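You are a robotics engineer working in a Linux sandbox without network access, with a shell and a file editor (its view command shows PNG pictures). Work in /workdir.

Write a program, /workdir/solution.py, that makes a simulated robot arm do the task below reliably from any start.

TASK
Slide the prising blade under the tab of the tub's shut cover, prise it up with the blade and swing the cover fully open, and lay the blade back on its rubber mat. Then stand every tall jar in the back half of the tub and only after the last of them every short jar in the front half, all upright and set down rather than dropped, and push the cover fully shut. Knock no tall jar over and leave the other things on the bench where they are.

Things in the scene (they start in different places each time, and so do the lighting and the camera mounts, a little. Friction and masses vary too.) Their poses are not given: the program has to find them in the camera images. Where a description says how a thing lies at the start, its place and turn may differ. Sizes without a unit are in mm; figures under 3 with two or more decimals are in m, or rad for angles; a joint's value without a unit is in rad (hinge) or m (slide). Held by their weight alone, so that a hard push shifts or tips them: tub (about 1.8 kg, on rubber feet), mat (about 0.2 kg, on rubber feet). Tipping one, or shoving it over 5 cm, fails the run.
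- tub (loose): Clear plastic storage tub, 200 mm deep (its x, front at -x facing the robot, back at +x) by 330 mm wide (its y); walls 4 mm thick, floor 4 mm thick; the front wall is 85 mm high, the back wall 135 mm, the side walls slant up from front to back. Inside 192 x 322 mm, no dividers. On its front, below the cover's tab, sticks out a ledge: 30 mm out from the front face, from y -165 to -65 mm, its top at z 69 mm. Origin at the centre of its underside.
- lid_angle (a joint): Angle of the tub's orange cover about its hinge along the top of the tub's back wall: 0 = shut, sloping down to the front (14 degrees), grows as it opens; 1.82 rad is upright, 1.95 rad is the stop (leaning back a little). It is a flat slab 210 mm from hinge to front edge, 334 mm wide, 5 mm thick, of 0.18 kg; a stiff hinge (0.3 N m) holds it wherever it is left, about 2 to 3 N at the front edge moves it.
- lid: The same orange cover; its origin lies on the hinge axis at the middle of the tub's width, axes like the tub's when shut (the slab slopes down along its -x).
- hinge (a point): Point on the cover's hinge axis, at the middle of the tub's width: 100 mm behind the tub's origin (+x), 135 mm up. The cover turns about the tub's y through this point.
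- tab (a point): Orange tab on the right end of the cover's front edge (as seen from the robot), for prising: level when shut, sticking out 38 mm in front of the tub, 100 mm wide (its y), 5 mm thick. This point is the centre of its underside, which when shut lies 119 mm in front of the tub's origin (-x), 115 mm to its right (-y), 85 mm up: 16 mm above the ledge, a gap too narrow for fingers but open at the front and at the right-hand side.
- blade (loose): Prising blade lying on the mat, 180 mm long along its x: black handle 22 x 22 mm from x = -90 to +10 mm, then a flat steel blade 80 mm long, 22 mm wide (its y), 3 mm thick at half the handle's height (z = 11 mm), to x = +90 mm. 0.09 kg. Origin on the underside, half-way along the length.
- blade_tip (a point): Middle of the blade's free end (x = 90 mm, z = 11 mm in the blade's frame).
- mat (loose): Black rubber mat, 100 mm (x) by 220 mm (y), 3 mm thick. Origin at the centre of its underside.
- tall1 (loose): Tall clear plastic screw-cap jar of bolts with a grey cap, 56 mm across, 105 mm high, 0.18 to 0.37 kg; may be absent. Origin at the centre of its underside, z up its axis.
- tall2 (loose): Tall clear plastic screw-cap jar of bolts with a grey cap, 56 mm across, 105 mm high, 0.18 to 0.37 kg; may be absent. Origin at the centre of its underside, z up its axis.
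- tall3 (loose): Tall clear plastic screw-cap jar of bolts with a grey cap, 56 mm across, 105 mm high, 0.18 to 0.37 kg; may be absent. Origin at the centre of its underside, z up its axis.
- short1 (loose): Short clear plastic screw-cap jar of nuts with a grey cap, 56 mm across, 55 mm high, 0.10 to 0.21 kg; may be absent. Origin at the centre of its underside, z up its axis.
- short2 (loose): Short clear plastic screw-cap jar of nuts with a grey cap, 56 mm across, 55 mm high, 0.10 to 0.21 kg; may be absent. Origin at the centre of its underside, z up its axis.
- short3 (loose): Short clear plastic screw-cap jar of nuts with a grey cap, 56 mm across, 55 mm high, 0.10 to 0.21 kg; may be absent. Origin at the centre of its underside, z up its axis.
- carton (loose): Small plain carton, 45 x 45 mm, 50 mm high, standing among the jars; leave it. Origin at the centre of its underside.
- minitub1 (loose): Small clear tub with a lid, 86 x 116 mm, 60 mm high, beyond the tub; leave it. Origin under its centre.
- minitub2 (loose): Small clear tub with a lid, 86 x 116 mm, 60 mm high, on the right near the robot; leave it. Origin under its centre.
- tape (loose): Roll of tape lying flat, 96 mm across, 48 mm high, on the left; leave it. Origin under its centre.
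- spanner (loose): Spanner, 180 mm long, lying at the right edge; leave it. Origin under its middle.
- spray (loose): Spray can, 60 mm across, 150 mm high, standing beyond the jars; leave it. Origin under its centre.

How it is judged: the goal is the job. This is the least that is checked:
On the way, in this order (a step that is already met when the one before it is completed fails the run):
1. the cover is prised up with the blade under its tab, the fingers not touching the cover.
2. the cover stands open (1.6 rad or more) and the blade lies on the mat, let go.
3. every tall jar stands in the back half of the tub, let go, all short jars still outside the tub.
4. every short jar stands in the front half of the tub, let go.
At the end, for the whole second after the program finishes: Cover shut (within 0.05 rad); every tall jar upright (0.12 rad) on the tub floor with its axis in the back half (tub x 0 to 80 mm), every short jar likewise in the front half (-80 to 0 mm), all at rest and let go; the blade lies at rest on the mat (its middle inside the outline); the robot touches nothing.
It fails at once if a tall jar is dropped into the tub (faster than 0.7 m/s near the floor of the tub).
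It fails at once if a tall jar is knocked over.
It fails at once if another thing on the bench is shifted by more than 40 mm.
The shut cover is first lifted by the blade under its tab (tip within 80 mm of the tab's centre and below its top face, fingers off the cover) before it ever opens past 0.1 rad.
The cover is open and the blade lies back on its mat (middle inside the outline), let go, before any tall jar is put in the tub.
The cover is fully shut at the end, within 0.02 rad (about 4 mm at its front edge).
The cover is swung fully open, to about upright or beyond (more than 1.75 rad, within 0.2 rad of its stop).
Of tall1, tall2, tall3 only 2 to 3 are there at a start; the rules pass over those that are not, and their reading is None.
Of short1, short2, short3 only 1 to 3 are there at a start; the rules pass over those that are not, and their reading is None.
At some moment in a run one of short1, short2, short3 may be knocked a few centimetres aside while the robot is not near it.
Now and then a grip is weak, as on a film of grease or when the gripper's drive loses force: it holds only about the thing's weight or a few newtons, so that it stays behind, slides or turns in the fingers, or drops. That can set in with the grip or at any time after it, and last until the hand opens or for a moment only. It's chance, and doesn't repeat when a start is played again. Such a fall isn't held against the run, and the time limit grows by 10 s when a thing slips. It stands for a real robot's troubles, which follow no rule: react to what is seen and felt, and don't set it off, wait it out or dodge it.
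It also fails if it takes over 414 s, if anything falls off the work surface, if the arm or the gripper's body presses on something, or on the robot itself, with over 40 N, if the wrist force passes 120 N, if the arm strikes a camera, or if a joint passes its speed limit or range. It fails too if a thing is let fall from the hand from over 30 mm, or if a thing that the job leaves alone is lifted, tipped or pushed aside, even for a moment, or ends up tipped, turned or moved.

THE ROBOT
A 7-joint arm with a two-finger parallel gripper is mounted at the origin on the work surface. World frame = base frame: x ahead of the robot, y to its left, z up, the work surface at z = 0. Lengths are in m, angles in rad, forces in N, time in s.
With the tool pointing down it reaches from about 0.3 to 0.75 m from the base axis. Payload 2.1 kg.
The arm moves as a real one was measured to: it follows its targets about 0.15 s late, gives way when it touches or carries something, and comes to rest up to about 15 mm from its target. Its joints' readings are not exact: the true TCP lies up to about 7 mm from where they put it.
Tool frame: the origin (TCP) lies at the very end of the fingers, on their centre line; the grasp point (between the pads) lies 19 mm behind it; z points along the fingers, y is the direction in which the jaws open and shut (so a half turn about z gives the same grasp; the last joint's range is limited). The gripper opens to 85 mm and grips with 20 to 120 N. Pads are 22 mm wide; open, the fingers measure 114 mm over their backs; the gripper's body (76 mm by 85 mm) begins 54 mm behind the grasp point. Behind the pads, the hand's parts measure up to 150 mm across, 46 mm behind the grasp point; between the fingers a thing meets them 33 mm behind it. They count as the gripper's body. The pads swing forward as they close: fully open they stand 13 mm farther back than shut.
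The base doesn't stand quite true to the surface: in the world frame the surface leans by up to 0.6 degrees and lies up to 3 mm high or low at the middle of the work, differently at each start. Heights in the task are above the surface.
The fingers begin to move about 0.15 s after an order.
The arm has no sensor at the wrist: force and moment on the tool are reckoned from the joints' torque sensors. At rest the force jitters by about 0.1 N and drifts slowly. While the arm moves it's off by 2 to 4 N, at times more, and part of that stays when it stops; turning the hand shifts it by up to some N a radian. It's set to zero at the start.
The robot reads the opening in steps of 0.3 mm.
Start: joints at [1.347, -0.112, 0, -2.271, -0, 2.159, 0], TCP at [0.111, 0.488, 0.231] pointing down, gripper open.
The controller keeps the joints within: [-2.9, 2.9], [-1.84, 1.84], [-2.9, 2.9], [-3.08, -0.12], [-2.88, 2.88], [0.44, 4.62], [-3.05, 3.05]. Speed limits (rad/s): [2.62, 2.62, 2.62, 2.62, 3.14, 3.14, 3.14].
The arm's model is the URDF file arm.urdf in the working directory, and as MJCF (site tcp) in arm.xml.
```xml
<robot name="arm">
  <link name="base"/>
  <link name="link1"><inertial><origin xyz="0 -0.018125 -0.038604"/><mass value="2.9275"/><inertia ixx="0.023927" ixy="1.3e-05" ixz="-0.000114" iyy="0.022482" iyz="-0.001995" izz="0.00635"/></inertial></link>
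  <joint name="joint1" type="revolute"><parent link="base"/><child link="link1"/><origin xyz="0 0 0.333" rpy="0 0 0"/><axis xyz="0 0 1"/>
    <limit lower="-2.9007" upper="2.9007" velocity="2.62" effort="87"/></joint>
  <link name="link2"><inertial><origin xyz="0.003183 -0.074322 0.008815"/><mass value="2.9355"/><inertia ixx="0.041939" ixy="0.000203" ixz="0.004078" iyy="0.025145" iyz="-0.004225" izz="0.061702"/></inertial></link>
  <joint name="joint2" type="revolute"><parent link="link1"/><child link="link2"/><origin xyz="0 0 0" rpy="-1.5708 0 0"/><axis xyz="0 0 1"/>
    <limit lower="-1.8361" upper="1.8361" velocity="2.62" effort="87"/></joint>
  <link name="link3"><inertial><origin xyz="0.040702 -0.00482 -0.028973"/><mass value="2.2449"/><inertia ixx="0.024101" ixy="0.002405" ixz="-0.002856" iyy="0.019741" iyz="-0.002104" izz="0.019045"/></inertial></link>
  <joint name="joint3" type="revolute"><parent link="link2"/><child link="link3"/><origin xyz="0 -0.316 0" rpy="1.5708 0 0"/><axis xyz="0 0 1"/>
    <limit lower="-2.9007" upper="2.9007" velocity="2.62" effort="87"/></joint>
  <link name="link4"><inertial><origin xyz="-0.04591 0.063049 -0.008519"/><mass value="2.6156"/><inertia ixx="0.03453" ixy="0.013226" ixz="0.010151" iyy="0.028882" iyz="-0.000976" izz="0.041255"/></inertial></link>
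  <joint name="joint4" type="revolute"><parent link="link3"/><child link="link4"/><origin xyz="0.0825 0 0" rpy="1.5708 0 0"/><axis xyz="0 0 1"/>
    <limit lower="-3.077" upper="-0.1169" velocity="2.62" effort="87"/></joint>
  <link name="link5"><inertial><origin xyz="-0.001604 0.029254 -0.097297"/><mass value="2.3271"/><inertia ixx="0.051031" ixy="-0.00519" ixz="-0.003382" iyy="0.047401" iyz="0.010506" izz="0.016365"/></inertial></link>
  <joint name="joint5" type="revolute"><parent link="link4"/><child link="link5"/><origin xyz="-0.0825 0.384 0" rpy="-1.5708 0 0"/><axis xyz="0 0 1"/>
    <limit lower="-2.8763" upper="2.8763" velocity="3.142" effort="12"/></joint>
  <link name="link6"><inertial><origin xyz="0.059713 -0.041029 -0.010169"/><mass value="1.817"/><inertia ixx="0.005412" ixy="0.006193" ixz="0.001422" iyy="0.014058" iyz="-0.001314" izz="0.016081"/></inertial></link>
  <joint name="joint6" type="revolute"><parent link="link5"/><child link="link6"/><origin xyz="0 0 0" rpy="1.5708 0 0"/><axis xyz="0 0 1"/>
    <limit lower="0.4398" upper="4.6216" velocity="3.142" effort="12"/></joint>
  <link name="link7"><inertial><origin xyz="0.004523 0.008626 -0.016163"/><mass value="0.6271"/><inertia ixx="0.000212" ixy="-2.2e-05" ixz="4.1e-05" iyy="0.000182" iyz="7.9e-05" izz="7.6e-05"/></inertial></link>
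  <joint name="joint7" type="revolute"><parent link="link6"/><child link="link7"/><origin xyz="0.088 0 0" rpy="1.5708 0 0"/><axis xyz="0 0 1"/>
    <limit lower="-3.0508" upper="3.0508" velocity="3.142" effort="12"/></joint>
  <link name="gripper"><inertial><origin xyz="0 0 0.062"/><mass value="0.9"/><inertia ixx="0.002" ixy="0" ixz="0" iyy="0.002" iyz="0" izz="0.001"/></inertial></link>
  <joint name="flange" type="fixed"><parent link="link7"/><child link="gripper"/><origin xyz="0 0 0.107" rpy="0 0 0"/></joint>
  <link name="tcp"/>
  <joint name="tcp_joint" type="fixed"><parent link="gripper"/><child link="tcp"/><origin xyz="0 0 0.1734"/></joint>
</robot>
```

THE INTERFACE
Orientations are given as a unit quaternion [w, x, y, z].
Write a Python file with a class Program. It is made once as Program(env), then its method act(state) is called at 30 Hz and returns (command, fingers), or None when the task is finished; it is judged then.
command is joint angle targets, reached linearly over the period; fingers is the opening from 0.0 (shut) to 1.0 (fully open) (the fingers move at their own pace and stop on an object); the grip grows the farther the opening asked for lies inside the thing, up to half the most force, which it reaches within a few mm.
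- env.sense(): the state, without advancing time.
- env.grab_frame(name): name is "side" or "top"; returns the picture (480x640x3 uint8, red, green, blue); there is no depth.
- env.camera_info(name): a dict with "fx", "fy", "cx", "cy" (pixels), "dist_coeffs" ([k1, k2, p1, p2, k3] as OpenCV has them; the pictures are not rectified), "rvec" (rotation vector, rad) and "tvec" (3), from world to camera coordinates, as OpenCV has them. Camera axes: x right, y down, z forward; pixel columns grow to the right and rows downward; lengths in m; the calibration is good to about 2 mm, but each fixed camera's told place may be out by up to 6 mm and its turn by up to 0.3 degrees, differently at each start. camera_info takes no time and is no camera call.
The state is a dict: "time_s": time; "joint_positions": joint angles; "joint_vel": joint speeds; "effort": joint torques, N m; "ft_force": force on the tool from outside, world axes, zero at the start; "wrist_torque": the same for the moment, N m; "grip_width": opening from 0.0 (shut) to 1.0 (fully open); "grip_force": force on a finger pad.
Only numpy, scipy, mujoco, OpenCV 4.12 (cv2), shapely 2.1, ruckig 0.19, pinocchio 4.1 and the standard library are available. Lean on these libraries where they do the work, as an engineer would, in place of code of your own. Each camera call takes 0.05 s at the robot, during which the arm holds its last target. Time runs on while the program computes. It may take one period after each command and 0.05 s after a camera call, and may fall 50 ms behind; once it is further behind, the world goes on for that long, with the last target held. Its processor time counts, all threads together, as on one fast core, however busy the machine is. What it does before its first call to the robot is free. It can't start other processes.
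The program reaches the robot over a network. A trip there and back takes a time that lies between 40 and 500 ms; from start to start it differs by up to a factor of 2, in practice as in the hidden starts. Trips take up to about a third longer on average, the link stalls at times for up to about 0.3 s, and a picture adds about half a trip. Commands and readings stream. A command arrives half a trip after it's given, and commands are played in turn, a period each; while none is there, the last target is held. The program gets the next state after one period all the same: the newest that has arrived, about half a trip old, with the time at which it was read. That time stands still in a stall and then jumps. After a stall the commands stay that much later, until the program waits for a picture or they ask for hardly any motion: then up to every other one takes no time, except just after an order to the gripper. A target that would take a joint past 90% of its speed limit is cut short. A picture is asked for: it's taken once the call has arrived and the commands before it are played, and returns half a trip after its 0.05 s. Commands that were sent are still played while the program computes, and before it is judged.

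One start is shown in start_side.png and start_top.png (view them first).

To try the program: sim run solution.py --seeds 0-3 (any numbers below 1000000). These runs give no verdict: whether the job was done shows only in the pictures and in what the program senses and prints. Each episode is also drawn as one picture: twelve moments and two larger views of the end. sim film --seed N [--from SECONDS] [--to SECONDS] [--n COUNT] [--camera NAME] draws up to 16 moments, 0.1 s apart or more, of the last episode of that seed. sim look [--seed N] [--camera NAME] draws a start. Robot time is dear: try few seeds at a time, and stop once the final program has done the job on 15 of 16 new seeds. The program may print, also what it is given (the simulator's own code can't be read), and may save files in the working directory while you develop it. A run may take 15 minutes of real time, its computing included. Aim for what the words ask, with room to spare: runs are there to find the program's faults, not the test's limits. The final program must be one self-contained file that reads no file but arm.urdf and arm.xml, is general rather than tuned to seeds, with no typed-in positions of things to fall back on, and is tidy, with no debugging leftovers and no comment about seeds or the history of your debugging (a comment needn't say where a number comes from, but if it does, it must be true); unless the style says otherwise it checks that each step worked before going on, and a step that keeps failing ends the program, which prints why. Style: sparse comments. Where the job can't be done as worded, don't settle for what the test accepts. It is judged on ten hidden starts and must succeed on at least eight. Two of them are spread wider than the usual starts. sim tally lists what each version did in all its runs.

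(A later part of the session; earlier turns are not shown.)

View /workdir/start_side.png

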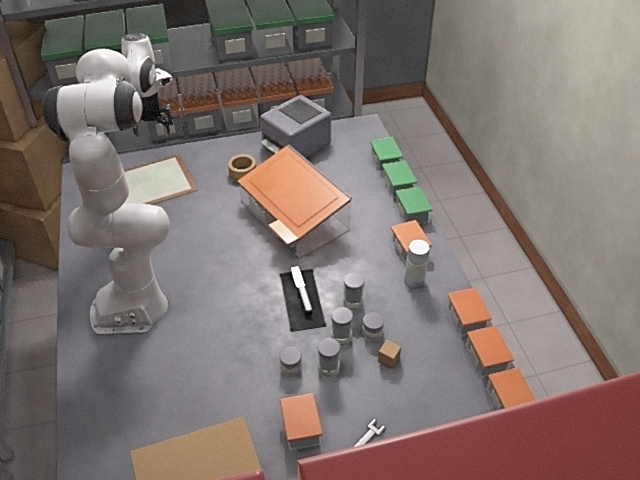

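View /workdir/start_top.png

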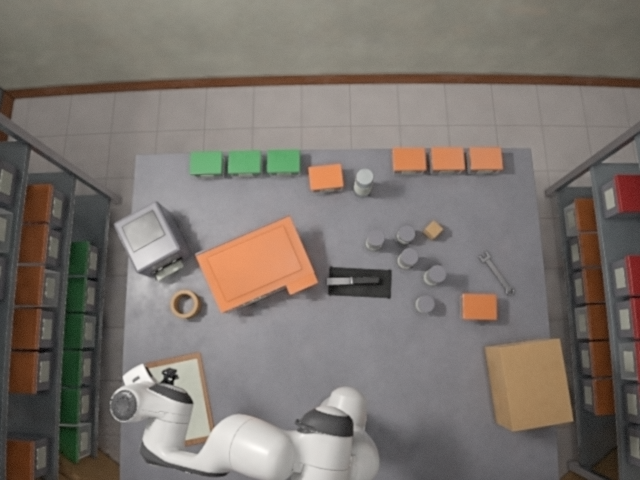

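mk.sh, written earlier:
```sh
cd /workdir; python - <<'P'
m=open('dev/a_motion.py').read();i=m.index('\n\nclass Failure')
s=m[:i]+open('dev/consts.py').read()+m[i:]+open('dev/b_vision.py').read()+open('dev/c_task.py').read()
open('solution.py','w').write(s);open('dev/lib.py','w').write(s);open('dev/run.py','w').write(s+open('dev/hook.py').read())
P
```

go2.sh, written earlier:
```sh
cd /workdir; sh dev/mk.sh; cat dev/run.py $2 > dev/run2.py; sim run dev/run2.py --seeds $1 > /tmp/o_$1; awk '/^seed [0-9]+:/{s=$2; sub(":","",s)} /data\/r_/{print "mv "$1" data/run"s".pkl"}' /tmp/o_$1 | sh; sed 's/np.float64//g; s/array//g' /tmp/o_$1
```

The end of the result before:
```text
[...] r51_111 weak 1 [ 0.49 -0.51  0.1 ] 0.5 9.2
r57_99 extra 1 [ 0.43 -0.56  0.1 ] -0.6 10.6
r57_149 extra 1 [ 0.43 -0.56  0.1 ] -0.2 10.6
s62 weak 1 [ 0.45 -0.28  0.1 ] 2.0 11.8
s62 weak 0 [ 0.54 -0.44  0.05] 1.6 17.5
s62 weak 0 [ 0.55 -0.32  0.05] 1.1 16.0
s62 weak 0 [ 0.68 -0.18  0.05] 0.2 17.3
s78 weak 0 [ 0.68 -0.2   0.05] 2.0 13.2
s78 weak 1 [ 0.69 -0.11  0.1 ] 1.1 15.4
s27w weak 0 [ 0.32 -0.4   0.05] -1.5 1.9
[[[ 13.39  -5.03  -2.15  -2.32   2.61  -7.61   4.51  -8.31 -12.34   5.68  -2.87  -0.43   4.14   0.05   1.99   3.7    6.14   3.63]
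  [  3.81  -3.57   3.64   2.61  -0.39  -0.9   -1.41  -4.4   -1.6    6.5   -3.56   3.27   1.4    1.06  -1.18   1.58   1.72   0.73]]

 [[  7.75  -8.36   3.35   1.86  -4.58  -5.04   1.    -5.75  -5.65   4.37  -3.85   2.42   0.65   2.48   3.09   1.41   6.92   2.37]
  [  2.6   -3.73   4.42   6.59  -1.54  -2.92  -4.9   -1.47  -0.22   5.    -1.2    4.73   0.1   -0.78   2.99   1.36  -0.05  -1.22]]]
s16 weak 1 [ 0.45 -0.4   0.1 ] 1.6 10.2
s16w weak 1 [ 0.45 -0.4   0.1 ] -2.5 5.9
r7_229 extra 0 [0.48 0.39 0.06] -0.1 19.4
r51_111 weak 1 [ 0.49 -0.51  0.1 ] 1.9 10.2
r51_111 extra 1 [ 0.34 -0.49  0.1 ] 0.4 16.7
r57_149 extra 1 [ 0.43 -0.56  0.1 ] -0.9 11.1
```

```bash
cd /workdir && cat > /tmp/a.py <<'P'
from off import *
for s in range(0,88):
    d=pickle.load(open(f'data/s{s}.pkl','rb'));im=d['im']['side'][0].astype(float)
    c=im[400:470,350:600].reshape(-1,3);m=np.median(c,0);col=np.ptp(m)/(m.max()+15)
    if col<.45:print(s,m,round(col,2),np.median(im[140:330,180:440]))
P
cp /tmp/a.py dev/a_.py; python dev/a_.py; rm dev/a_.py
```

```text
1 [214. 113. 113.] 0.44 158.0
6 [173.  90.  90.] 0.44 129.0
9 [223. 118. 116.] 0.45 171.0
10 [176. 100.  99.] 0.4 145.0
12 [246. 137. 136.] 0.42 131.0
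16 [247. 165. 163.] 0.32 84.0
18 [167.  88.  87.] 0.44 135.0
19 [247. 185. 185.] 0.24 83.0
30 [247. 152. 154.] 0.36 116.0
33 [204. 107. 106.] 0.45 138.0
40 [167.  87.  87.] 0.44 160.0
45 [191. 104. 102.] 0.43 152.0
50 [206. 112. 111.] 0.43 166.0
51 [187.  99.  98.] 0.44 153.0
68 [245. 136. 135.] 0.42 147.0
77 [206. 118. 116.] 0.41 160.0
78 [247. 144. 142.] 0.4 133.0
80 [247. 146. 144.] 0.39 81.0
82 [191. 100. 100.] 0.44 151.0
87 [246. 148. 148.] 0.38 117.0
```

```bash
cd /workdir && sed -i 's/self.rgb.min(axis=2) > 235/self.rgb.max(axis=2) > 232/' dev/b_vision.py; sh dev/mk.sh; export OMP_NUM_THREADS=1; python dev/n1.py >/dev/null && python dev/n2.py; python dev/setw.py; sh dev/mk.sh; python dev/k2.py | sort -n | cut -c1-170 | grep -v "True True" ; python dev/k1.py | awk '{print $1,$2,$4,$6,$7,$8,$9,$10,$11,$12}' | sort -k3 -n | head -5
```

```text
r7_229 extra 0 [0.48 0.39 0.06] 1.7 21.2
r51_111 extra 1 [ 0.34 -0.49  0.1 ] 1.8 17.5
r51_111 weak 1 [ 0.49 -0.51  0.1 ] -0.0 8.7
r57_99 extra 1 [ 0.43 -0.56  0.1 ] -0.8 10.5
r57_149 extra 1 [ 0.43 -0.56  0.1 ] -0.3 10.6
s62 weak 0 [ 0.54 -0.44  0.05] 1.6 19.2
s62 weak 1 [ 0.45 -0.28  0.1 ] 1.4 11.2
s62 weak 0 [ 0.55 -0.32  0.05] 1.1 17.6
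s62 weak 0 [ 0.68 -0.18  0.05] 0.2 18.9
s78 weak 0 [ 0.68 -0.2   0.05] 1.8 14.5
s78 weak 1 [ 0.69 -0.11  0.1 ] 1.1 15.5
s82w weak 0 [ 0.37 -0.46  0.05] -1.0 5.6
s27w weak 0 [ 0.32 -0.4   0.05] -1.6 2.3
[[[ 13.52  -5.    -2.21  -2.4    2.68  -7.67   4.48  -8.26 -12.42   5.72  -2.88  -0.29   4.08   0.02   2.04   3.73   6.14   3.64]
  [  3.79  -3.55   3.67   2.62  -0.36  -0.89  -1.45  -4.44  -1.6    6.54  -3.58   3.3    1.41   1.07  -1.2    1.56   1.71   0.71]]

 [[  8.75  -7.79   2.49   1.23  -4.14  -5.04   0.58  -4.96  -4.91   4.58  -3.73   1.99   1.05   2.51   3.41   1.78   6.58   2.76]
  [  5.77  -4.71   2.51   4.21  -0.48  -3.01  -2.26  -1.64  -1.09   5.19  -4.76   4.31   0.4    2.87   3.13   1.25   0.21  -0.86]]]
r7_229 extra 0 [0.48 0.39 0.06] -0.1 19.9
r51_111 weak 1 [ 0.49 -0.51  0.1 ] 1.7 10.0
r51_111 extra 1 [ 0.34 -0.49  0.1 ] 0.4 16.8
3 0 3.3 20.2 [] [ 0.77 -0.12 -0. ]
20 0 3.8 10.8 [] [ 0.79 -0.17 -0. ]
39 0 3.8 14.6 [] [ 0.81 -0.11 -0. ]
27 0 4.0 7.9 [] [ 0.77 -0.11 -0. ]
16 0 4.1 4.8 [] [ 0.82 -0.1 -0. ]
```

```bash
cd /workdir && python - <<'P'
t=open('dev/b_vision.py').read()
def rep(a,b,n=1):
    global t
    assert t.count(a)>=1,a
    t=t.replace(a,b)
i=t.index("def find_jars")
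t=t[:i]+'''def find_spray(top, side, floor):
    """The spray can's foot, from its bright round lid, or None."""
    lids, likeness = centre_caps(top, cap_candidates(top, floor + SPRAY_HEIGHT, 0.27), [(0.004, 0.002)])
    likeness += centre_caps(side, lids, [(0.004, 0.002)])[1]
    likeness += sample(top.log[..., 1], top.camera.project(lids)) - np.median(top.plan(top.log[..., 1], floor, 0.02))
    return lids[likeness.argmax()] - SPRAY_HEIGHT * UP if likeness.max() > 1 else None


def find_jars(top, side, floor, spray, hints=()):
    """Upright jars, the surest first, with their lead over the other height.

    hints are jars whose score is added to that of any like them at the same place.
    """
    rays = cap_candidates(top, floor + 0.08, 0.27)
    guesses = []
    for height, weights in JAR_WEIGHTS.items():
        known = [hint.base + height * UP for hint in hints if hint.height == height]
        caps, cues = weigh_caps(top, side, np.vstack([top.camera.slide(rays, floor + height), *known]), height)
        guesses += [Jar(cap - height * UP, height, score) for cap, score in zip(caps, cues @ np.ravel(weights))]
    for jar in guesses:
        jar.score += sum(hint.score for hint in hints if hint.matches(jar))
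    jars = []
    for jar in sorted(guesses, key=lambda jar: -jar.score):
        taken = [other.base for other in jars] + [spray] * (spray is not None)
        if jar.score > -4 and np.hypot(*jar.base[:2]) < REACH and all(np.linalg.norm(jar.base - p) > 0.054 for p in taken):
            rivals = [g.score for g in guesses if g.height != jar.height and np.linalg.norm(g.base - jar.base) < 0.04]
            jar.lead = jar.score - max(rivals, default=-20)
            jars.append(jar)
    return jars


def lying_likeness(view, centres, yaw, height):
    """How much a picture looks like a jar on its side at each centre, its foot toward yaw."""
    axis = heading(yaw)
    across = np.cross(axis, view.camera.centre - centres)
    across /= np.linalg.norm(across, axis=1, keepdims=True)
    axes = np.stack([np.cross(across, axis), across, np.broadcast_to(-axis, across.shape)], axis=1)

    def world(*curves):
        return (centres + height / 2 * axis)[:, None, None] + np.array(curves) @ axes[:, None]

    def tone(z):
        return sample(view.log[..., 1], view.camera.project(world(arc(z * UP, JAR_RADIUS, -0.6, 0.6, 4)))).mean(axis=(1, 2))

    sides = [np.linspace([0, y, 0.005], [0, y, height - 0.005], 6) for y in (-0.027, 0.027)]
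    rings = [arc(z * UP, JAR_RADIUS, -1, 1, 6) for z in (0.014, 0.034, height - 0.012, height)]
    label = np.tanh(4 * (tone(0.024) - tone(0.5 * height + 0.012))) + np.tanh(4 * (tone(0.024) - tone(0.006)))
    return view.alignment(world(*sides)).mean(axis=(1, 2)) + view.alignment(world(*rings)).mean(axis=(1, 2)) + 0.25 * label


def find_lying_jar(top, side, before, floor, height):
    """The frame of a jar on its side (at its middle, x toward its foot) where top differs from before, or None."""
    cell, z = 0.005, floor + JAR_RADIUS
    change = top.plan(top.log[..., 1] - before.log[..., 1], z, cell)
    change = cv2.blur(np.float32(np.abs(change - np.median(change)) > 0.1), (9, 9))
    rows, columns = np.nonzero(change > 0.55)
    centres = np.c_[BENCH[0] + cell * np.c_[columns, rows], np.full(len(rows), z)]
    centres = centres[(centres[:, 0] > 0.2) & (np.hypot(*centres.T[:2]) < REACH)]
    if not len(centres):
        return None

    def search(centres, yaws):
        scores = np.array([lying_likeness(top, centres, yaw, height) + lying_likeness(side, centres, yaw, height) for yaw in yaws])
        row, column = np.unravel_index(scores.argmax(), scores.shape)
        return centres[column], yaws[row], scores.max()

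    centre, yaw, _ = search(centres, np.arange(-np.pi, np.pi, 0.2))
    centre, yaw, score = search(centre + np.pad(grid(0.006, 0.001), ((0, 0), (0, 1))), yaw + np.linspace(-0.2, 0.2, 11))
    print("lying", len(centres), score)
    return np.r_[centre, yaw] if score > 1.5 else None
'''
open('dev/b_vision.py','w').write(t)
t=open('dev/consts.py').read()
rep("CARRY_HEIGHT","REACH = 0.785\nCARRY_HEIGHT")
open('dev/consts.py','w').write(t)
t=open('dev/c_task.py').read()
rep("        self.jars, self.spray = find_jars(self.top, self.side, self.floor)\n","        self.spray = find_spray(self.top, self.side, self.floor)\n        self.jars = find_jars(self.top, self.side, self.floor, self.spray)\n")
rep("find_jars(self.top, self.side, self.floor, self.hints)[0]","find_jars(self.top, self.side, self.floor, self.spray, self.hints)")
open('dev/c_task.py','w').write(t)
for f in('k1','k2'):
    t=open(f'dev/{f}.py').read();rep("jars,spray=find_jars(top,side,0)","spray=find_spray(top,side,0);jars=find_jars(top,side,0,spray)");open(f'dev/{f}.py','w').write(t)
P
sh dev/mk.sh; cat > dev/ly.py <<'P'
from off import *
import time
T=[]
for a in sys.argv[1:]:
    s,t0,t,h=a.split(':');D=pickle.load(open(f'data/run{s}.pkl','rb'));h=TALL if h=='T' else SHORT
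    def V(n,t):
        c=Camera(D['info'][n],17);c.centre,c.rotation=D['cams'][n];return View(c,min([x for x in D['shots'] if x[0]==n],key=lambda x:abs(x[1]-float(t)))[4])
    top,side=V('top',t),V('side',t);t1=time.time();f=find_lying_jar(top,side,V('top',t0),D['floor'],h);print(a,f,time.time()-t1)
    if f is None:continue
    r=[]
    for v in(top,side):
        c=v.camera;u=c.project(f[:3]);M=np.c_[np.eye(2)*5,150-5*u];w=cv2.warpAffine(v.rgb,M,(300,300),flags=cv2.INTER_CUBIC);w=((w/np.median(w)-1)*150+128).clip(0,255).astype(np.uint8)
        for x,col in((h/2,(255,0,0)),(-h/2,(0,255,0))):
            P=arc(np.zeros(3),.028)[:,[2,0,1]]+[x,0,0];cv2.polylines(w,[(c.project(placed(P,f))*5+M[:,2]).round().astype(np.int32)],True,col)
        r.append(w)
    T.append(np.vstack(r))
cv2.imwrite('/tmp/T.png',np.hstack(T)[...,::-1])
P
OMP_NUM_THREADS=1 python dev/ly.py 58:81:100:T 59:79:99:T 59:119:139:T 59:199:219:T 58:100:132:T 53:114:146:T 53:146:178:T 53:243:273:S 53:273:305:S 50:79:97:T 52:177:209:S 50:184:216:S;  OMP_NUM_THREADS=1 python dev/k2.py | grep -vc "True True";OMP_NUM_THREADS=1 python dev/k1.py | grep -c None
```

```text
lying 371 1.3126050128675426
58:81:100:T None 0.7600646018981934
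lying 609 3.351044133985866
59:79:99:T [ 0.43 -0.26  0.03 -0.86] 0.8619272708892822
lying 1032 3.3716122388855307
59:119:139:T [ 0.56  0.32  0.03 -0.66] 1.077754020690918
lying 728 2.9178553933545266
59:199:219:T [0.54 0.03 0.03 0.34] 0.9631633758544922
lying 287 0.9961136341923666
58:100:132:T None 0.7747974395751953
lying 607 2.041552891964121
53:114:146:T [0.49 0.48 0.03 0.58] 1.0077273845672607
lying 486 1.6046894295874945
53:146:178:T [0.54 0.36 0.03 1.66] 0.7993969917297363
lying 208 1.8697597046518286
53:243:273:S [0.47 0.28 0.03 1.94] 0.5934514999389648
lying 153 1.6477323667147774
53:273:305:S [0.46 0.29 0.03 2.22] 0.6862838268280029
lying 58 1.1799024694736675
50:79:97:T None 0.43967127799987793
lying 266 2.07782011612318
52:177:209:S [0.51 0.25 0.03 1.5 ] 0.5825695991516113
lying 266 1.6955748809994382
50:184:216:S [0.51 0.26 0.03 1.3 ] 0.5611703395843506
0
0
```

```bash
cd /workdir && sed -i 's/change - np.median(change)) > 0.1)/change - np.median(change)) > 0.06)/; s/change > 0.55/change > 0.45/; s/if score > 1.5 else/if score > 1.0 else/' dev/b_vision.py; sh dev/mk.sh; OMP_NUM_THREADS=1 python dev/ly.py 58:81:100:T 59:79:99:T 59:119:139:T 59:199:219:T 58:100:132:T 53:114:146:T
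```

View /tmp/T.png

```text
lying 1077 3.0668442152500752
58:81:100:T [ 0.48  0.04  0.03 -0.66] 0.9798858165740967
lying 997 3.351044133985866
59:79:99:T [ 0.43 -0.26  0.03 -0.86] 0.9555697441101074
lying 1803 3.3716122388855307
59:119:139:T [ 0.56  0.32  0.03 -0.66] 1.3298027515411377
lying 1629 3.2805908501382817
59:199:219:T [0.54 0.04 0.03 0.3 ] 1.4365925788879395
lying 610 1.637763721058782
58:100:132:T [ 0.55  0.37  0.03 -2.74] 0.8978655338287354
lying 1473 2.041552891964121
53:114:146:T [0.49 0.48 0.03 0.58] 1.4104366302490234
```

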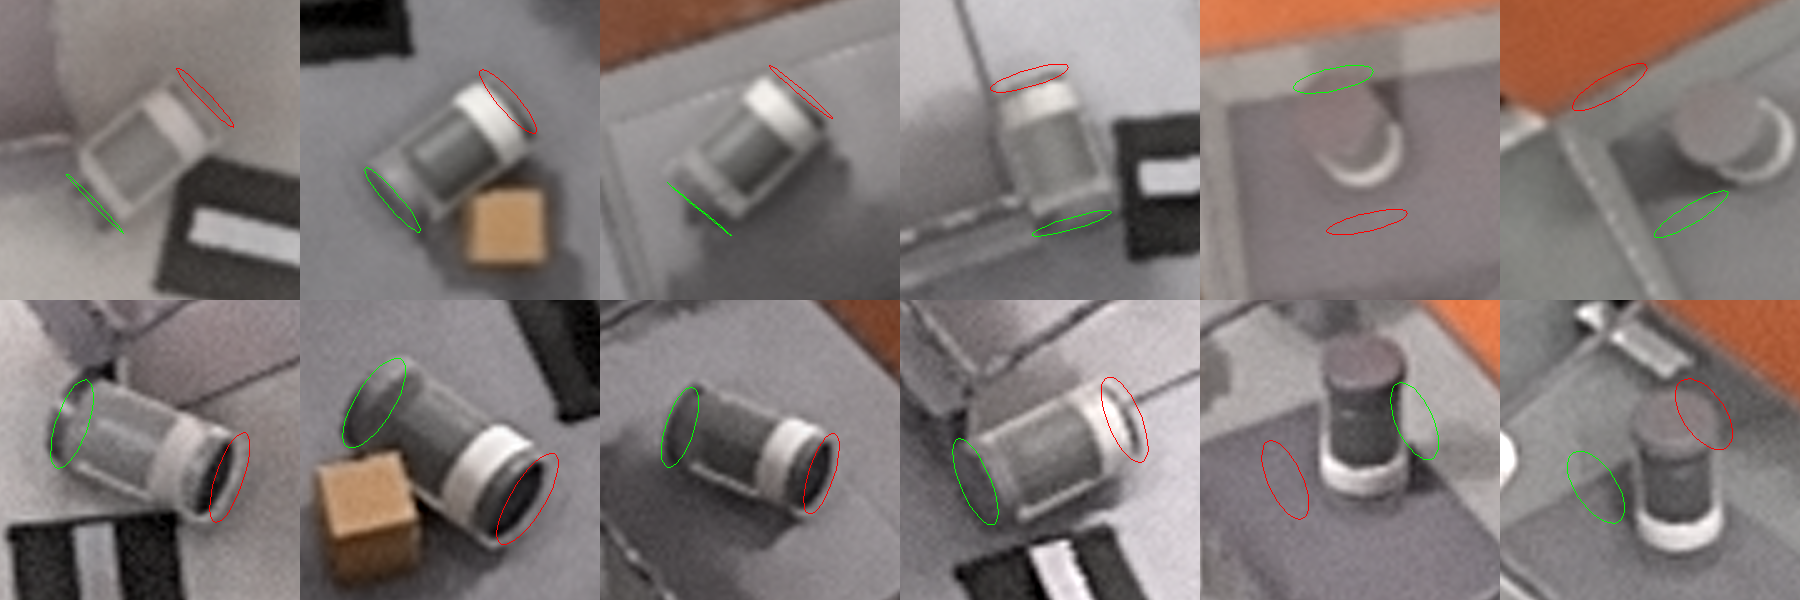

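```bash
cd /workdir && python - <<'P'
t=open('dev/b_vision.py').read()
def rep(a,b,n=1):
    global t
    assert t.count(a)>=1,a
    t=t.replace(a,b)
rep("(0.014, 0.034, height - 0.012, height)","(0.012, 0.032, height - 0.012, height)")
rep("def find_lying_jar(top, side, before, floor, height):","def find_lying_jar(top, side, before, floor, height, standing):")
rep('''    if not len(centres):
''','''    for jar in standing:
        centres = centres[np.linalg.norm((centres - jar.base)[:, :2], axis=1) > 0.05]
    if not len(centres):
''')
rep("score > 1.0 else","score > 1.5 else")
open('dev/b_vision.py','w').write(t)
t=open('dev/c_task.py').read()
rep('''        robot.opening = opening
        self.hints = [hint for hint in self.hints if not hint.matches(jar)]
''','''        self.hints = [hint for hint in self.hints if not hint.matches(jar)]
        if jar.score <= SURE and clearance(hand_parts(hand, opening), obstacles) <= 0:
            self.hints.append(Jar(jar.base, jar.height, -30))
            return False
        robot.opening = opening
''')
rep('''    def stowed(self, jar):''','''    def plan_righting(self, lying, height):
        """The hand's poses for gripping a lying jar near its cap, and for standing it on a free spot of the bench."""
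        obstacles = self.obstacles()

        def holding(point, yaw, tilt):
            return pose(point + 0.014 * hand_rotation(yaw, tilt)[:, 2], nearest_yaw(yaw, point), tilt)

        def grip_merit(hand):
            return min(clearance(hand_parts(hand, 0.072), obstacles), 0.012) + 0.003 * abs(hand[4]) - 0.0005 * abs(hand[3] - azimuth(hand))

        neck = placed([0.021 - height / 2, 0, TUB_FLOOR * self.in_tub(lying[:3])], lying)
        grips = [holding(neck, lying[3] + np.pi * (tilt < 0), tilt) for tilt in np.outer([1, -1], [0.2, 0.35, 0.5, 0.65, 0.8]).ravel()]
        grip = self.best(grips, grip_merit, lambda hand: [hand, raised(hand, 0.24)], "the fallen jar")
        if clearance(hand_parts(grip, 0.072), obstacles) <= 0:
            raise Failure("there is no room to grip the fallen jar")
        obstacles.append((footprint(self.mat, [-0.05, 0.05], [-0.11, 0.11]), self.floor + 0.025))

        def spot_merit(option):
            point, hand = option
            apart = clearance([(shapely.Point(point[:2]).buffer(JAR_RADIUS), self.floor)], obstacles)
            return (min(clearance(hand_parts(hand, 0.08), obstacles), 0.025, apart / 2)
                    - 0.001 * abs(hand[3] - grip[3]) - 0.01 * abs(np.hypot(*point[:2]) - 0.6))

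        points = [np.array([x, y, self.floor + height - 0.021]) for x in np.arange(0.3, 0.72, 0.04) for y in np.arange(-0.4, 0.15, 0.04)]
        spots = [(p, holding(p, azimuth(p) + turn + np.pi * (grip[4] > 0), grip[4] - np.sign(grip[4]) * np.pi / 2))
                 for p in points if 0.45 < np.hypot(*p[:2]) < 0.72 and not self.in_tub(p) for turn in (-0.4, 0.4)]
        _, stand = self.best(spots, spot_merit, lambda option: [option[1], raised(option[1], 0.24)], "a free spot on the bench")
        return grip, stand

    def right_jar(self, lying, height):
        robot = self.robot
        grip, stand = self.plan_righting(lying, height)
        robot.opening = 0.072
        yield from robot.line(np.r_[grip[:2], 0.24, grip[3], 0], 0.3)
        yield from self.hover(grip, 0.055)
        yield from robot.lower(grip[2], 0.03, 6)
        if robot.tcp[2] < grip[2] + 0.008 and (yield from robot.grasp(2 * JAR_RADIUS)):
            route = [raised(robot.hand, 0.24), np.r_[stand[:2], 0.24, grip[3], 0], np.r_[stand[:2], 0.24, stand[3], 0],
                     raised(stand, 0.24), raised(stand, stand[2] + 0.045)]
            for waypoint in route:
                if (yield from robot.line(waypoint, 0.15, self.jar_lost)):
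                    break
            yield from robot.settle()
            yield from self.ground_jar(stand[2])
        yield from robot.jaws(0.076, 0.03)
        yield from robot.rise(robot.hand[2] + 0.05, 0.06)
        yield from robot.rise(0.24)
        yield from robot.line(np.r_[robot.hand[:4], 0])

    def recover_jar(self, height, before):
        """After a jar has left the fingers: stand it up again if it has fallen over."""
        for _ in range(3):
            standing = [jar for jar in self.jars if jar.score > SURE]
            if sum(jar.height == height for jar in standing) >= self.counts[height]:
                return
            lying = find_lying_jar(self.top, self.side, before, self.floor, height, standing)
            if lying is None:
                return
            self.jars = standing
            yield from self.right_jar(lying, height)
            yield from self.look()
        raise Failure("a fallen jar could not be stood up again")

    def stowed(self, jar):''')
rep('''            slot = self.free_slot(jar)
            if (yield from self.take_jar(jar)):
                yield from self.stand_jar(height, *slot)
            yield from self.look()
''','''            slot, before = self.free_slot(jar), self.top
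            astray = (yield from self.take_jar(jar)) and not (yield from self.stand_jar(height, *slot))
            yield from self.look()
            if astray:
                yield from self.recover_jar(height, before)
''')
rep('''        if (yield from self.carry_jar(height, hand)):
            self.hints''','''        stood = yield from self.carry_jar(height, hand)
        if stood:
            self.hints''')
rep('''        yield from robot.rise(robot.hand[2] + 0.045, 0.06)
''','''        yield from robot.rise(robot.hand[2] + 0.045, 0.06)
        return stood
''')
rep('''"""Stand the held jar in the tub. If it slips at once or is stopped early, it goes back to be gripped afresh."""''','''"""True once the held jar stands in the tub. If it slips at once or is stopped early, it is put back."""''')
open('dev/c_task.py','w').write(t)
t=open('dev/hook.py').read()
rep("for _n in('right_jar',","_wrap('right_jar',lambda s,l,h:(l,_mm(s.robot.touched)))\nfor _n in(")
open('dev/hook.py','w').write(t)
P
sh dev/mk.sh; cat > dev/dry2.py <<'P'
from off import *
import time
exec(open('dev/dry.py').read().split('for s,(tub')[0].split('\n',2)[2])
rng=np.random.default_rng(int(sys.argv[1]))
for s,(tub,mat,b,jars,spray,cl) in enumerate(S[:24]):
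    p=Program.__new__(Program);p.robot=Robot({'joint_positions':np.array([0,-.3,0,-2.5,0,2.2,0]),'joint_vel':np.zeros(7),"grip_width":0,"grip_force":60});p.q5=0;p.q4=0
    p.tub,p.mat,p.blade,p.jars,p.spray,p.floor,p.angle=tub,mat,b,[j for j in jars if j.score>.5][1:],spray,0,1.9
    p.clutter=[c for c in cl if not c.intersects(footprint(tub,[-.08,.08],[-.14,.14]))];p.hold=.056;p.zc=-1;drive(p,p.robot.line(HOME,.4));h=(TALL,SHORT)[s%2]
    while 1:
        l=np.r_[rng.uniform([.35,-.4],[.68,.4]),.028,rng.uniform(-np.pi,np.pi)]
        if np.hypot(*l[:2])<.72 and clearance([(footprint(l,[-h/2,h/2],[-.028,.028]),0)],p.obstacles())>0:break
    try:
        t=time.time();g,st=p.plan_righting(l,h);t=time.time()-t;o='%s %s %.0f cpu %.1f'%(g[3:],st,1e3*clearance(hand_parts(st,.08),p.obstacles()),t)
        o+=' t %.0f'%drive(p,p.right_jar(l,h));drive(p,p.robot.line(HOME,.4))
    except Failure as e:o='FAIL '+str(e)
    print(s,h,l,p.in_tub(l[:3]),o,'q5 %.2f q4 %.2f'%(p.q5,p.q4))
P
OMP_NUM_THREADS=1 python dev/dry2.py 0
```

```text
0 0.105 [0.55 0.18 0.03 0.27] True FAIL the hand pose [ 0.31 -0.37  0.24 -3.62 -0.99] is out of reach q5 0.05 q4 -2.82
1 0.055 [0.41 0.29 0.03 0.26] True FAIL there is no room to grip the fallen jar q5 0.01 q4 -2.82
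2 0.105 [ 0.45 -0.06  0.03 -2.96] False [ 0.18 -0.65] [ 0.55 -0.28  0.08 -0.08  0.92] 27 cpu 0.7 t 27 q5 2.33 q4 -2.82
3 0.055 [ 0.55 -0.09  0.03  3.12] False FAIL there is no way to reach a free spot on the bench q5 0.01 q4 -2.82
4 0.105 [ 0.58 -0.09  0.03 -2.29] False [ 0.85 -0.5 ] [ 0.59 -0.28  0.08 -0.05  1.07] 24 cpu 0.7 t 28 q5 2.40 q4 -2.82
5 0.055 [ 0.59  0.02  0.03 -1.19] False [-1.19  0.2 ] [ 0.59  0.09  0.03 -2.6  -1.37] 0 cpu 0.7 t 28 q5 2.44 q4 -2.82
6 0.105 [ 0.55 -0.13  0.03 -0.68] False FAIL there is no room to grip the fallen jar q5 0.01 q4 -2.82
7 0.055 [ 0.43  0.3   0.03 -2.77] True FAIL there is no way to reach a free spot on the bench q5 0.01 q4 -2.82
8 0.105 [ 0.46 -0.28  0.03 -0.31] False FAIL the hand pose [ 0.44 -0.27  0.14 -0.31  0.8 ] is out of reach q5 0.60 q4 -2.87
9 0.055 [ 0.42  0.35  0.03 -0.85] True FAIL there is no room to grip the fallen jar q5 0.01 q4 -2.82
10 0.105 [ 0.5   0.36  0.03 -0.  ] True FAIL there is no room to grip the fallen jar q5 0.01 q4 -2.82
11 0.055 [ 0.66 -0.03  0.03  1.62] False FAIL there is no way to reach a free spot on the bench q5 0.01 q4 -2.82
12 0.105 [ 0.62 -0.02  0.03 -1.68] False FAIL there is no room to grip the fallen jar q5 0.01 q4 -2.82
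13 0.055 [ 0.53 -0.05  0.03  2.71] False FAIL the hand pose [0.67 0.05 0.02 0.46 1.22] is out of reach q5 2.45 q4 -2.82
14 0.105 [0.36 0.19 0.03 0.72] False FAIL the hand pose [0.34 0.17 0.17 0.72 0.35] is out of reach q5 0.12 q4 -2.92
15 0.055 [ 0.36  0.18  0.03 -3.04] False FAIL there is no way to reach a free spot on the bench q5 0.01 q4 -2.82
16 0.105 [0.6  0.01 0.03 2.7 ] False FAIL the hand pose [ 0.71 -0.04  0.06  0.34  1.37] is out of reach q5 2.44 q4 -2.82
17 0.055 [ 0.46 -0.06  0.03  2.93] False [-0.21 -0.65] [ 0.51 -0.28  0.03 -0.11  0.92] 52 cpu 0.7 t 28 q5 2.43 q4 -2.82
18 0.105 [ 0.54 -0.19  0.03 -1.62] False [-1.62  0.65] [ 0.39 -0.28  0.08 -3.38 -0.92] 25 cpu 0.8 t 28 q5 2.41 q4 -2.84
19 0.055 [ 0.64 -0.22  0.03 -2.36] False FAIL there is no way to reach a free spot on the bench q5 0.01 q4 -2.82
20 0.105 [ 0.62  0.05  0.03 -1.33] False FAIL there is no room to grip the fallen jar q5 0.01 q4 -2.82
21 0.055 [0.49 0.25 0.03 0.79] True FAIL there is no room to grip the fallen jar q5 0.01 q4 -2.82
22 0.105 [ 0.55  0.28  0.03 -2.23] True FAIL there is no room to grip the fallen jar q5 0.01 q4 -2.82
23 0.055 [ 0.48  0.33  0.03 -2.87] True FAIL there is no room to grip the fallen jar q5 0.01 q4 -2.82
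```

```bash
cd /workdir && python - <<'P'
t=open('dev/c_task.py').read()
i=t.index("    def plan_righting");j=t.index("    def stowed")
t=t[:i]+'''    def lying_grip(self, lying, height):
        """The hand's pose for gripping a lying jar near its cap, pointing toward its foot; None if there is no room."""
        obstacles = self.obstacles()
        neck = placed([0.021 - height / 2, 0, TUB_FLOOR * self.in_tub(lying[:3])], lying)
        yaw = azimuth(neck) + np.clip(wrap(lying[3] + np.pi - azimuth(neck)), -2.85, 2.85)

        def room(hand):
            return min(clearance(hand_parts(hand, RIGHTING_OPENING), obstacles), 0.008)

        tilts = (-0.65, -0.5, -0.35, -0.2) if height == TALL else (-0.65, -0.5, -0.35)
        grip = self.best([pinching(neck, yaw, tilt) for tilt in tilts], room, column, "the fallen jar")
        return grip if room(grip) > 0 else None

    def standing_spot(self, height, tilt):
        """The hand's pose for standing a jar on a free spot of the bench."""
        obstacles = self.obstacles() + [(footprint(self.mat, [-0.05, 0.05], [-0.11, 0.11]), self.floor + 0.025)]

        def merit(hand):
            apart = clearance([(shapely.Point(hand[:2]).buffer(0.04), self.floor)], obstacles)
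            return min(clearance(hand_parts(hand, RIGHTING_OPENING), obstacles), apart, 0.025) + 0.005 * np.hypot(*hand[:2])

        points = [reach * heading(turn) + (self.floor + height - 0.021) * UP
                  for reach in np.arange(0.45, 0.73, 0.03) for turn in np.arange(-0.75, 0.1, 0.05)]
        spots = [pinching(point, azimuth(point), tilt) for point in points if not self.in_tub(point)]
        return self.best(spots, merit, column, "a free spot on the bench")

    def right_jar(self, grip, height):
        robot = self.robot
        stand = self.standing_spot(height, grip[4] + np.pi / 2)
        robot.opening = RIGHTING_OPENING
        yield from robot.line(np.r_[grip[:2], TURNING_HEIGHT, grip[3], 0], 0.3)
        yield from self.hover(grip, 0.055)
        yield from robot.lower(grip[2], 0.03, 6)
        if robot.tcp[2] < grip[2] + 0.008 and (yield from robot.grasp(2 * JAR_RADIUS)):
            route = [raised(grip, TURNING_HEIGHT), np.r_[grip[:2], TURNING_HEIGHT, grip[3], 0],
                     np.r_[stand[:2], TURNING_HEIGHT, stand[3], 0], raised(stand, TURNING_HEIGHT), raised(stand, stand[2] + 0.03)]
            for waypoint in route:
                if (yield from robot.line(waypoint, 0.18, self.jar_lost)):
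                    break
            yield from robot.settle()
            yield from self.ground_jar(stand[2])
        yield from robot.jaws(RIGHTING_OPENING, 0.03)
        yield from self.withdraw()

    def roll_jar(self, lying):
        """Put a fingertip on a lying jar and roll it away from what it has come to rest against."""
        robot = self.robot
        obstacles = self.obstacles()

        def room(side):
            return sum(min(clearance([(shapely.Point(placed([x, side * 0.07, 0], lying)[:2]), self.floor)], obstacles), 0.05)
                       - 0.05 * (self.in_tub(placed([x, side * 0.07, 0], lying)) != self.in_tub(lying[:3])) for x in (-0.04, 0, 0.04))

        side = max((1, -1), key=room)
        away = heading(lying[3] + side * np.pi / 2)
        top = lying[:3] + JAR_RADIUS * UP - 0.008 * away
        options = [pose(top + x * heading(lying[3]), nearest_yaw(azimuth(sign * away), top), -sign * tilt)
                   for x in (0, -0.015, 0.015) for sign in (1, -1) for tilt in (0, 0.2, 0.4)]
        hand = self.best(options, lambda h: min(clearance(hand_parts(h, 0), obstacles), 0.01) - 0.001 * abs(h[4]), column, "the fallen jar")
        if clearance(hand_parts(hand, 0), obstacles) <= 0:
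            raise Failure("there is no room to get at the fallen jar")
        robot.opening = 0.0
        yield from robot.line(np.r_[hand[:2], TURNING_HEIGHT, hand[3], 0], 0.3)
        yield from self.hover(hand, 0.025)
        if (yield from robot.lower(hand[2] - 0.015, 0.02)):
            yield from robot.line(robot.hand + np.r_[0.06 * away - 0.008 * UP, 0, 0], 0.04, robot.felt(15))
            yield from robot.wait(0.5)
        yield from self.withdraw()

    def withdraw(self):
        robot = self.robot
        yield from robot.rise(robot.hand[2] + 0.045, 0.06)
        yield from robot.rise(TURNING_HEIGHT)
        yield from robot.line(np.r_[robot.hand[:4], 0])

    def recover_jar(self, height, before):
        """After a jar has gone astray: stand it up again if it has fallen over."""
        for _ in range(5):
            standing = [jar for jar in self.jars if jar.score > SURE]
            if sum(jar.height == height for jar in standing) >= self.counts[height]:
                return
            lying = find_lying_jar(self.top, self.side, before, self.floor, height, standing)
            if lying is None:
                return
            self.jars = standing
            grip = self.lying_grip(lying, height)
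            yield from self.roll_jar(lying) if grip is None else self.right_jar(grip, height)
            yield from self.look()
        raise Failure("a fallen jar could not be stood up again")

'''+t[j:]
t=t.replace('''@dataclass(eq=False)''','''def pinching(point, yaw, tilt):
    """The hand's pose with this point between the pads."""
    return pose(point + 0.014 * hand_rotation(yaw, tilt)[:, 2], yaw, tilt)


def column(hand):
    return [raised(hand, z) for z in np.linspace(hand[2], TURNING_HEIGHT, 5)]


@dataclass(eq=False)''')
open('dev/c_task.py','w').write(t)
t=open('dev/consts.py').read()
t=t.replace("TALL_TILT","RIGHTING_OPENING = 0.07\nTALL_TILT").replace("HOME =","TURNING_HEIGHT = 0.24\nHOME =")
open('dev/consts.py','w').write(t)
t=open('dev/dry2.py').read()
i=t.index("        t=time.time();g,st");j=t.index("    except")
t=t[:i]+'''        g=p.lying_grip(l,h)
        if g is None:p.hold=0;p.zc=.052;o='roll t %.0f'%drive(p,p.roll_jar(l))
        else:
            st=p.standing_spot(h,g[4]+np.pi/2);o='%s %s %.0f'%(g[3:],st,1e3*clearance(hand_parts(st,.07),p.obstacles()));o+=' t %.0f'%drive(p,p.right_jar(g,h))
        drive(p,p.robot.line(HOME,.4))
'''+t[j:]
open('dev/dry2.py','w').write(t)
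t=open('dev/hook.py').read()
t=t.replace("for _n in(","for _n in('roll_jar',")
open('dev/hook.py','w').write(t)
P
sh dev/mk.sh; OMP_NUM_THREADS=1 python dev/dry2.py 0
```

```text
0 0.105 [0.55 0.18 0.03 0.27] True [ 3.17 -0.2 ] [ 0.73 -0.07  0.08 -0.1   1.37] 28 t 28 q5 0.19 q4 -2.82
1 0.055 [0.41 0.29 0.03 0.26] True roll t 10 q5 0.02 q4 -2.82
2 0.105 [ 0.45 -0.06  0.03 -2.96] False [ 0.18 -0.65] [ 0.66 -0.32  0.08 -0.45  0.92] 35 t 26 q5 0.15 q4 -2.82
3 0.055 [ 0.55 -0.09  0.03  3.12] False FAIL the hand pose [ 0.49 -0.37  0.01 -0.65  1.22] is out of reach q5 0.07 q4 -2.82
4 0.105 [ 0.58 -0.09  0.03 -2.29] False [ 0.85 -0.5 ] [ 0.67 -0.03  0.08 -0.05  1.07] 42 t 26 q5 0.36 q4 -2.82
5 0.055 [ 0.59  0.02  0.03 -1.19] False roll t 11 q5 0.02 q4 -2.82
6 0.105 [ 0.55 -0.13  0.03 -0.68] False roll t 10 q5 0.02 q4 -2.82
7 0.055 [ 0.43  0.3   0.03 -2.77] True roll t 11 q5 0.02 q4 -2.82
8 0.105 [ 0.46 -0.28  0.03 -0.31] False [-3.41 -0.35] [ 0.69 -0.14  0.08 -0.2   1.22] 29 t 31 q5 0.79 q4 -2.82
9 0.055 [ 0.42  0.35  0.03 -0.85] True roll t 11 q5 0.02 q4 -2.82
10 0.105 [ 0.5   0.36  0.03 -0.  ] True roll t 13 q5 0.75 q4 -2.82
11 0.055 [ 0.66 -0.03  0.03  1.62] False roll t 11 q5 0.02 q4 -2.82
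12 0.105 [ 0.62 -0.02  0.03 -1.68] False roll t 10 q5 0.02 q4 -2.82
13 0.055 [ 0.53 -0.05  0.03  2.71] False [-0.43 -0.35] [0.64 0.   0.03 0.   1.22] 39 t 26 q5 0.09 q4 -2.82
14 0.105 [0.36 0.19 0.03 0.72] False [-2.4 -0.2] [ 0.67 -0.07  0.08 -0.1   1.37] 39 t 29 q5 0.96 q4 -2.95
15 0.055 [ 0.36  0.18  0.03 -3.04] False roll t 10 q5 0.02 q4 -2.82
16 0.105 [0.6  0.01 0.03 2.7 ] False [-0.45 -0.2 ] [ 0.67 -0.03  0.08 -0.05  1.37] 42 t 26 q5 0.06 q4 -2.82
17 0.055 [ 0.46 -0.06  0.03  2.93] False [-0.21 -0.65] [ 0.48 -0.33  0.03 -0.6   0.92] 36 t 27 q5 0.02 q4 -2.82
18 0.105 [ 0.54 -0.19  0.03 -1.62] False [ 1.52 -0.65] [ 0.64 -0.03  0.08 -0.05  0.92] 53 t 26 q5 0.98 q4 -2.82
19 0.055 [ 0.64 -0.22  0.03 -2.36] False [ 0.78 -0.35] [ 0.54 -0.5   0.03 -0.75  1.22] 0 t 28 q5 0.30 q4 -2.82
20 0.105 [ 0.62  0.05  0.03 -1.33] False roll t 11 q5 0.02 q4 -2.82
21 0.055 [0.49 0.25 0.03 0.79] True roll t 10 q5 0.02 q4 -2.82
22 0.105 [ 0.55  0.28  0.03 -2.23] True roll t 11 q5 0.02 q4 -2.82
23 0.055 [ 0.48  0.33  0.03 -2.87] True roll t 11 q5 0.02 q4 -2.82
```

```bash
cd /workdir && python - <<'P'
t=open('dev/c_task.py').read()
t=t.replace("np.linspace(hand[2], TURNING_HEIGHT, 5)","np.linspace(hand[2] - 0.022, TURNING_HEIGHT, 5)")
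t=t.replace('''        return self.best(spots, merit, column, "a free spot on the bench")
''','''        hand = self.best(spots, merit, column, "a free spot on the bench")
        if clearance(hand_parts(hand, RIGHTING_OPENING), obstacles) <= 0:
            raise Failure("there is no room to stand the fallen jar up")
        return hand
''')
open('dev/c_task.py','w').write(t)
P
cat > dev/drop3.py <<'P'

_Q=Program
class Program(_Q):
    def job(s):
        r=s.robot;r.opening = 0.0
        s.shoot(3, 2)
        yield from s.calibrate()
        s.survey()
        yield from s.feel_bench()
        s.survey();s.note_jars();yield from s.look()
        for h,y in((TALL,-.05),(SHORT,-.12),(TALL,-.15),(SHORT,0)):
            if r.state['time_s']>260:return
            j=max([j for j in s.jars if j.height==h and j.score>3],key=lambda j:-j.base[1]);before=s.top
            if not(yield from s.take_jar(j)):continue
            yield from r.rise(h+.125,.15)
            def f():
                if r.hand[1]>y-.06:r.opening=.058
            yield from r.line(np.r_[.45,y,r.hand[2:]],.22,f);yield from r.wait(2);yield from s.look()
            try:yield from s.recover_jar(h,before)
            except Failure as e:print('FAIL',e);s.counts[h]-=1
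P
sh dev/go2.sh 60-61 dev/drop3.py | cut -c1-200 | grep -v weak/lost
```

```text
seed 60: ran (236.59 s, 17.69 s of it while the program computed)
  peaks (forces smoothed over 0.04 s; joint_speed as a share of its limit): {'wrist_N': 14.7, 'joint_speed': 0.52}
  printed:
    data/r_5503327.pkl
    19 calibrate  (([-8.9,  9.3,  9.9,  5.6, 18.5, -2.6, -0. ]), ([0.21 , 0.101, 0.229, 0.277, 0.154, 0.174, 0.131, 0.11 , 0.462]))
    31 feel_bench  ((-1.5), ([ 0.527,  0.14 , -0.   ,  0.497]), 'S(452,-351)17 T(696,-57)7 S(582,-266)2 S(392,-477)-3 T(546,-560)-3 T(542,-464)-3')
    34 look  ('0.011', 'S(452,-351)19 T(696,-58)10 S(584,-269)2 T(465,-571)-3 S(391,-479)-3 T(542,-465)-3')
    43 take_jar True ((54.3), 64)
    49 look  ('0.012', 'S(452,-351)19 S(584,-268)5 T(458,-571)-2 T(543,-465)-3 S(391,-478)-3')
    lying 1116 3.5988980302060543
    65 roll_jar  
    66 look  ('0.012', 'S(452,-351)19 S(584,-268)7 T(463,-571)-2 T(542,-465)-3 T(547,-561)-3 S(391,-478)-3')
    lying 891 3.6255191511626683
    81 roll_jar  
    83 look  ('0.012', 'S(452,-351)18 S(584,-269)6 T(465,-572)-2 S(550,-479)-3 S(392,-481)-4')
    lying 957 3.620867332991682
    97 roll_jar  
    99 look  ('0.011', 'S(452,-351)20 S(584,-268)7 T(464,-572)-1 S(550,-480)-3 S(391,-481)-4')
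    lying 933 3.6687408334571736
    113 roll_jar  
    115 look  ('0.013', 'S(452,-350)19 S(584,-269)6 T(462,-572)-1 S(550,-479)-3 S(392,-478)-3')
    lying 977 3.7127582950015467
    129 roll_jar  
    131 look  ('0.013', 'S(452,-351)19 S(584,-269)8 T(542,-465)-2 T(466,-571)-3 S(392,-478)-3')
    FAIL a fallen jar could not be stood up again
    141 take_jar True ((54.0), 64)
    148 look  ('0.012', 'S(584,-269)6 T(461,-571)-2 S(550,-480)-3 S(395,-478)-4')
    lying 1102 1.5231276505870253
    165 right_jar  (([ 0.455, -0.158,  0.013,  1.8  , -0.35 ]), ([573.1, -71.5,  54.3]))
    168 look  ('0.011', 'S(584,-269)5 S(550,-480)-2 T(465,-571)-3 S(391,-481)-3')
    lying 1265 1.6563227663121527
    185 right_jar  (([ 0.455, -0.164,  0.013,  1.84 , -0.35 ]), ([573.1, -71.5,  54.3]))
    188 look  ('0.011', 'S(584,-268)7 T(464,-571)-1 S(550,-479)-3 S(392,-478)-3')
    lying 1232 1.6937326867286853
    205 right_jar  (([ 0.474, -0.247,  0.013, -1.403, -0.35 ]), ([573.1, -71.5,  54.3]))
    207 look  ('0.011', 'S(584,-269)6 S(550,-479)-2 T(464,-571)-2 S(392,-479)-3 T(547,-560)-4')
    lying 1005 1.7582535375953805
    218 roll_jar  
    220 look  ('0.011', 'S(584,-269)6 S(550,-479)-2 S(391,-479)-3')
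    lying 793 1.7660826678248052
    232 roll_jar  
    233 look  ('0.012', 'S(584,-267)4 T(542,-465)-2 T(466,-571)-3 S(392,-478)-3')
    FAIL a fallen jar could not be stood up again
    Traceback (most recent call last):
      File "/workdir/dev/run2.py", line 1476, in act
        try:c=super().act(st)
              ~~~~~~~~~~~^^^^
      File "/workdir/dev/run2.py", line 926, in act
        next(self.steps)
        ~~~~^^^^^^^^^^^^
      File "/workdir/dev/run2.py", line 1526, in job
        j=max([j for j in s.jars if j.height==h and j.score>3],key=lambda j:-j.base[1]);before=s.top
    ValueError: max() iterable argument is empty
    
    END 233
seed 61: ran (289.58 s, 17.29 s of it while the program computed)
  peaks (forces smoothed over 0.04 s; joint_speed as a share of its limit): {'wrist_N': 13.11, 'joint_speed': 0.54}
  printed:
    data/r_5642839.pkl
    20 calibrate  (([-9.5, 10.6,  9.3,  5.8, 20.2, -1.3,  0. ]), ([0.127, 0.032, 0.129, 0.606, 0.296, 2.19 , 0.232, 0.201, 0.224]))
    33 feel_bench  ((-5.4), ([ 0.595,  0.175, -0.   ,  0.42 ]), 'T(396,-462)18 T(670,-227)13 S(581,-328)11 S(320,-334)10 S(661,-86)9 S(266,-695)-3')
    36 look  ('0.010', 'T(396,-464)18 T(672,-227)17 S(581,-325)14 S(320,-335)12 S(662,-85)11 T(266,-676)-3 S(506,-588)-3')
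    46 take_jar True ((54.3), 64)
    53 look  ('0.009', 'T(672,-227)16 S(320,-334)13 S(582,-324)12 S(612,-92)8 S(265,-697)-2 S(494,-595)-3')
    lying 1833 3.3722738645244488
    89 right_jar  (([ 0.37 ,  0.1  ,  0.012,  2.56 , -0.65 ]), ([ 493.2, -459.4,   70.1]))
    91 look  ('0.010', 'T(486,-452)16 T(673,-227)15 S(319,-334)13 S(581,-324)12 S(612,-92)11 S(265,-697)-4')
    102 take_jar True ((54.0), 64)
    109 look  ('0.010', 'T(487,-452)18 T(672,-227)17 S(582,-325)14 S(613,-91)11 S(500,-592)-3 T(266,-675)-3')
    lying 651 2.7186899674894165
    140 right_jar  (([ 0.349, -0.088,  0.012, -1.083, -0.65 ]), ([ 405.9, -377.3,   31.4]))
    142 look  ('0.011', 'T(488,-452)19 T(674,-227)14 S(581,-325)12 S(612,-92)11 S(265,-697)-3')
    lying 445 1.7970974502465278
    160 right_jar  (([ 0.403, -0.342,  0.012,  1.32 , -0.65 ]), ([ 405.9, -377.3,   31.4]))
    162 look  ('0.010', 'T(487,-452)18 T(672,-228)16 S(581,-325)13 S(612,-92)11 S(265,-697)-3')
    lying 1022 1.7271438796760814
    181 right_jar  (([ 0.403, -0.343,  0.012,  1.32 , -0.65 ]), ([ 405.9, -377.3,   31.4]))
    183 look  ('0.010', 'T(487,-452)18 T(672,-227)16 S(582,-325)13 S(612,-91)10 T(266,-676)-3')
    lying 1035 1.659820302246957
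    199 roll_jar  
    201 look  ('0.009', 'T(488,-452)17 T(673,-227)16 S(582,-325)13 S(612,-92)11 S(265,-697)-3')
    lying 483 1.911268924658622
    233 right_jar  (([ 0.425, -0.301,  0.012, -2.203, -0.65 ]), ([ 400.7, -377.3,   48.4]))
    235 look  ('0.011', 'T(487,-452)19 T(673,-227)16 S(581,-324)13 S(613,-92)11 S(265,-697)-3')
    FAIL a fallen jar could not be stood up again
    245 take_jar True ((54.3), 64)
    252 look  ('0.011', 'T(674,-227)15 S(581,-325)12 S(612,-91)11 T(266,-676)-4 S(502,-592)-4')
    lying 1300 3.449758784306015
    284 right_jar  (([ 0.236, -0.16 ,  0.012, -0.163, -0.65 ]), ([ 492.9, -459. ,   72.1]))
    286 look  ('0.011', 'T(485,-455)19 T(674,-227)15 S(583,-324)13 S(613,-92)12 T(265,-676)-3')
    END 286
seed 60 drawn, picture: /workdir/pics/film_115_60.png
seed 61 drawn, picture: /workdir/pics/film_115_61.png
2 run
```

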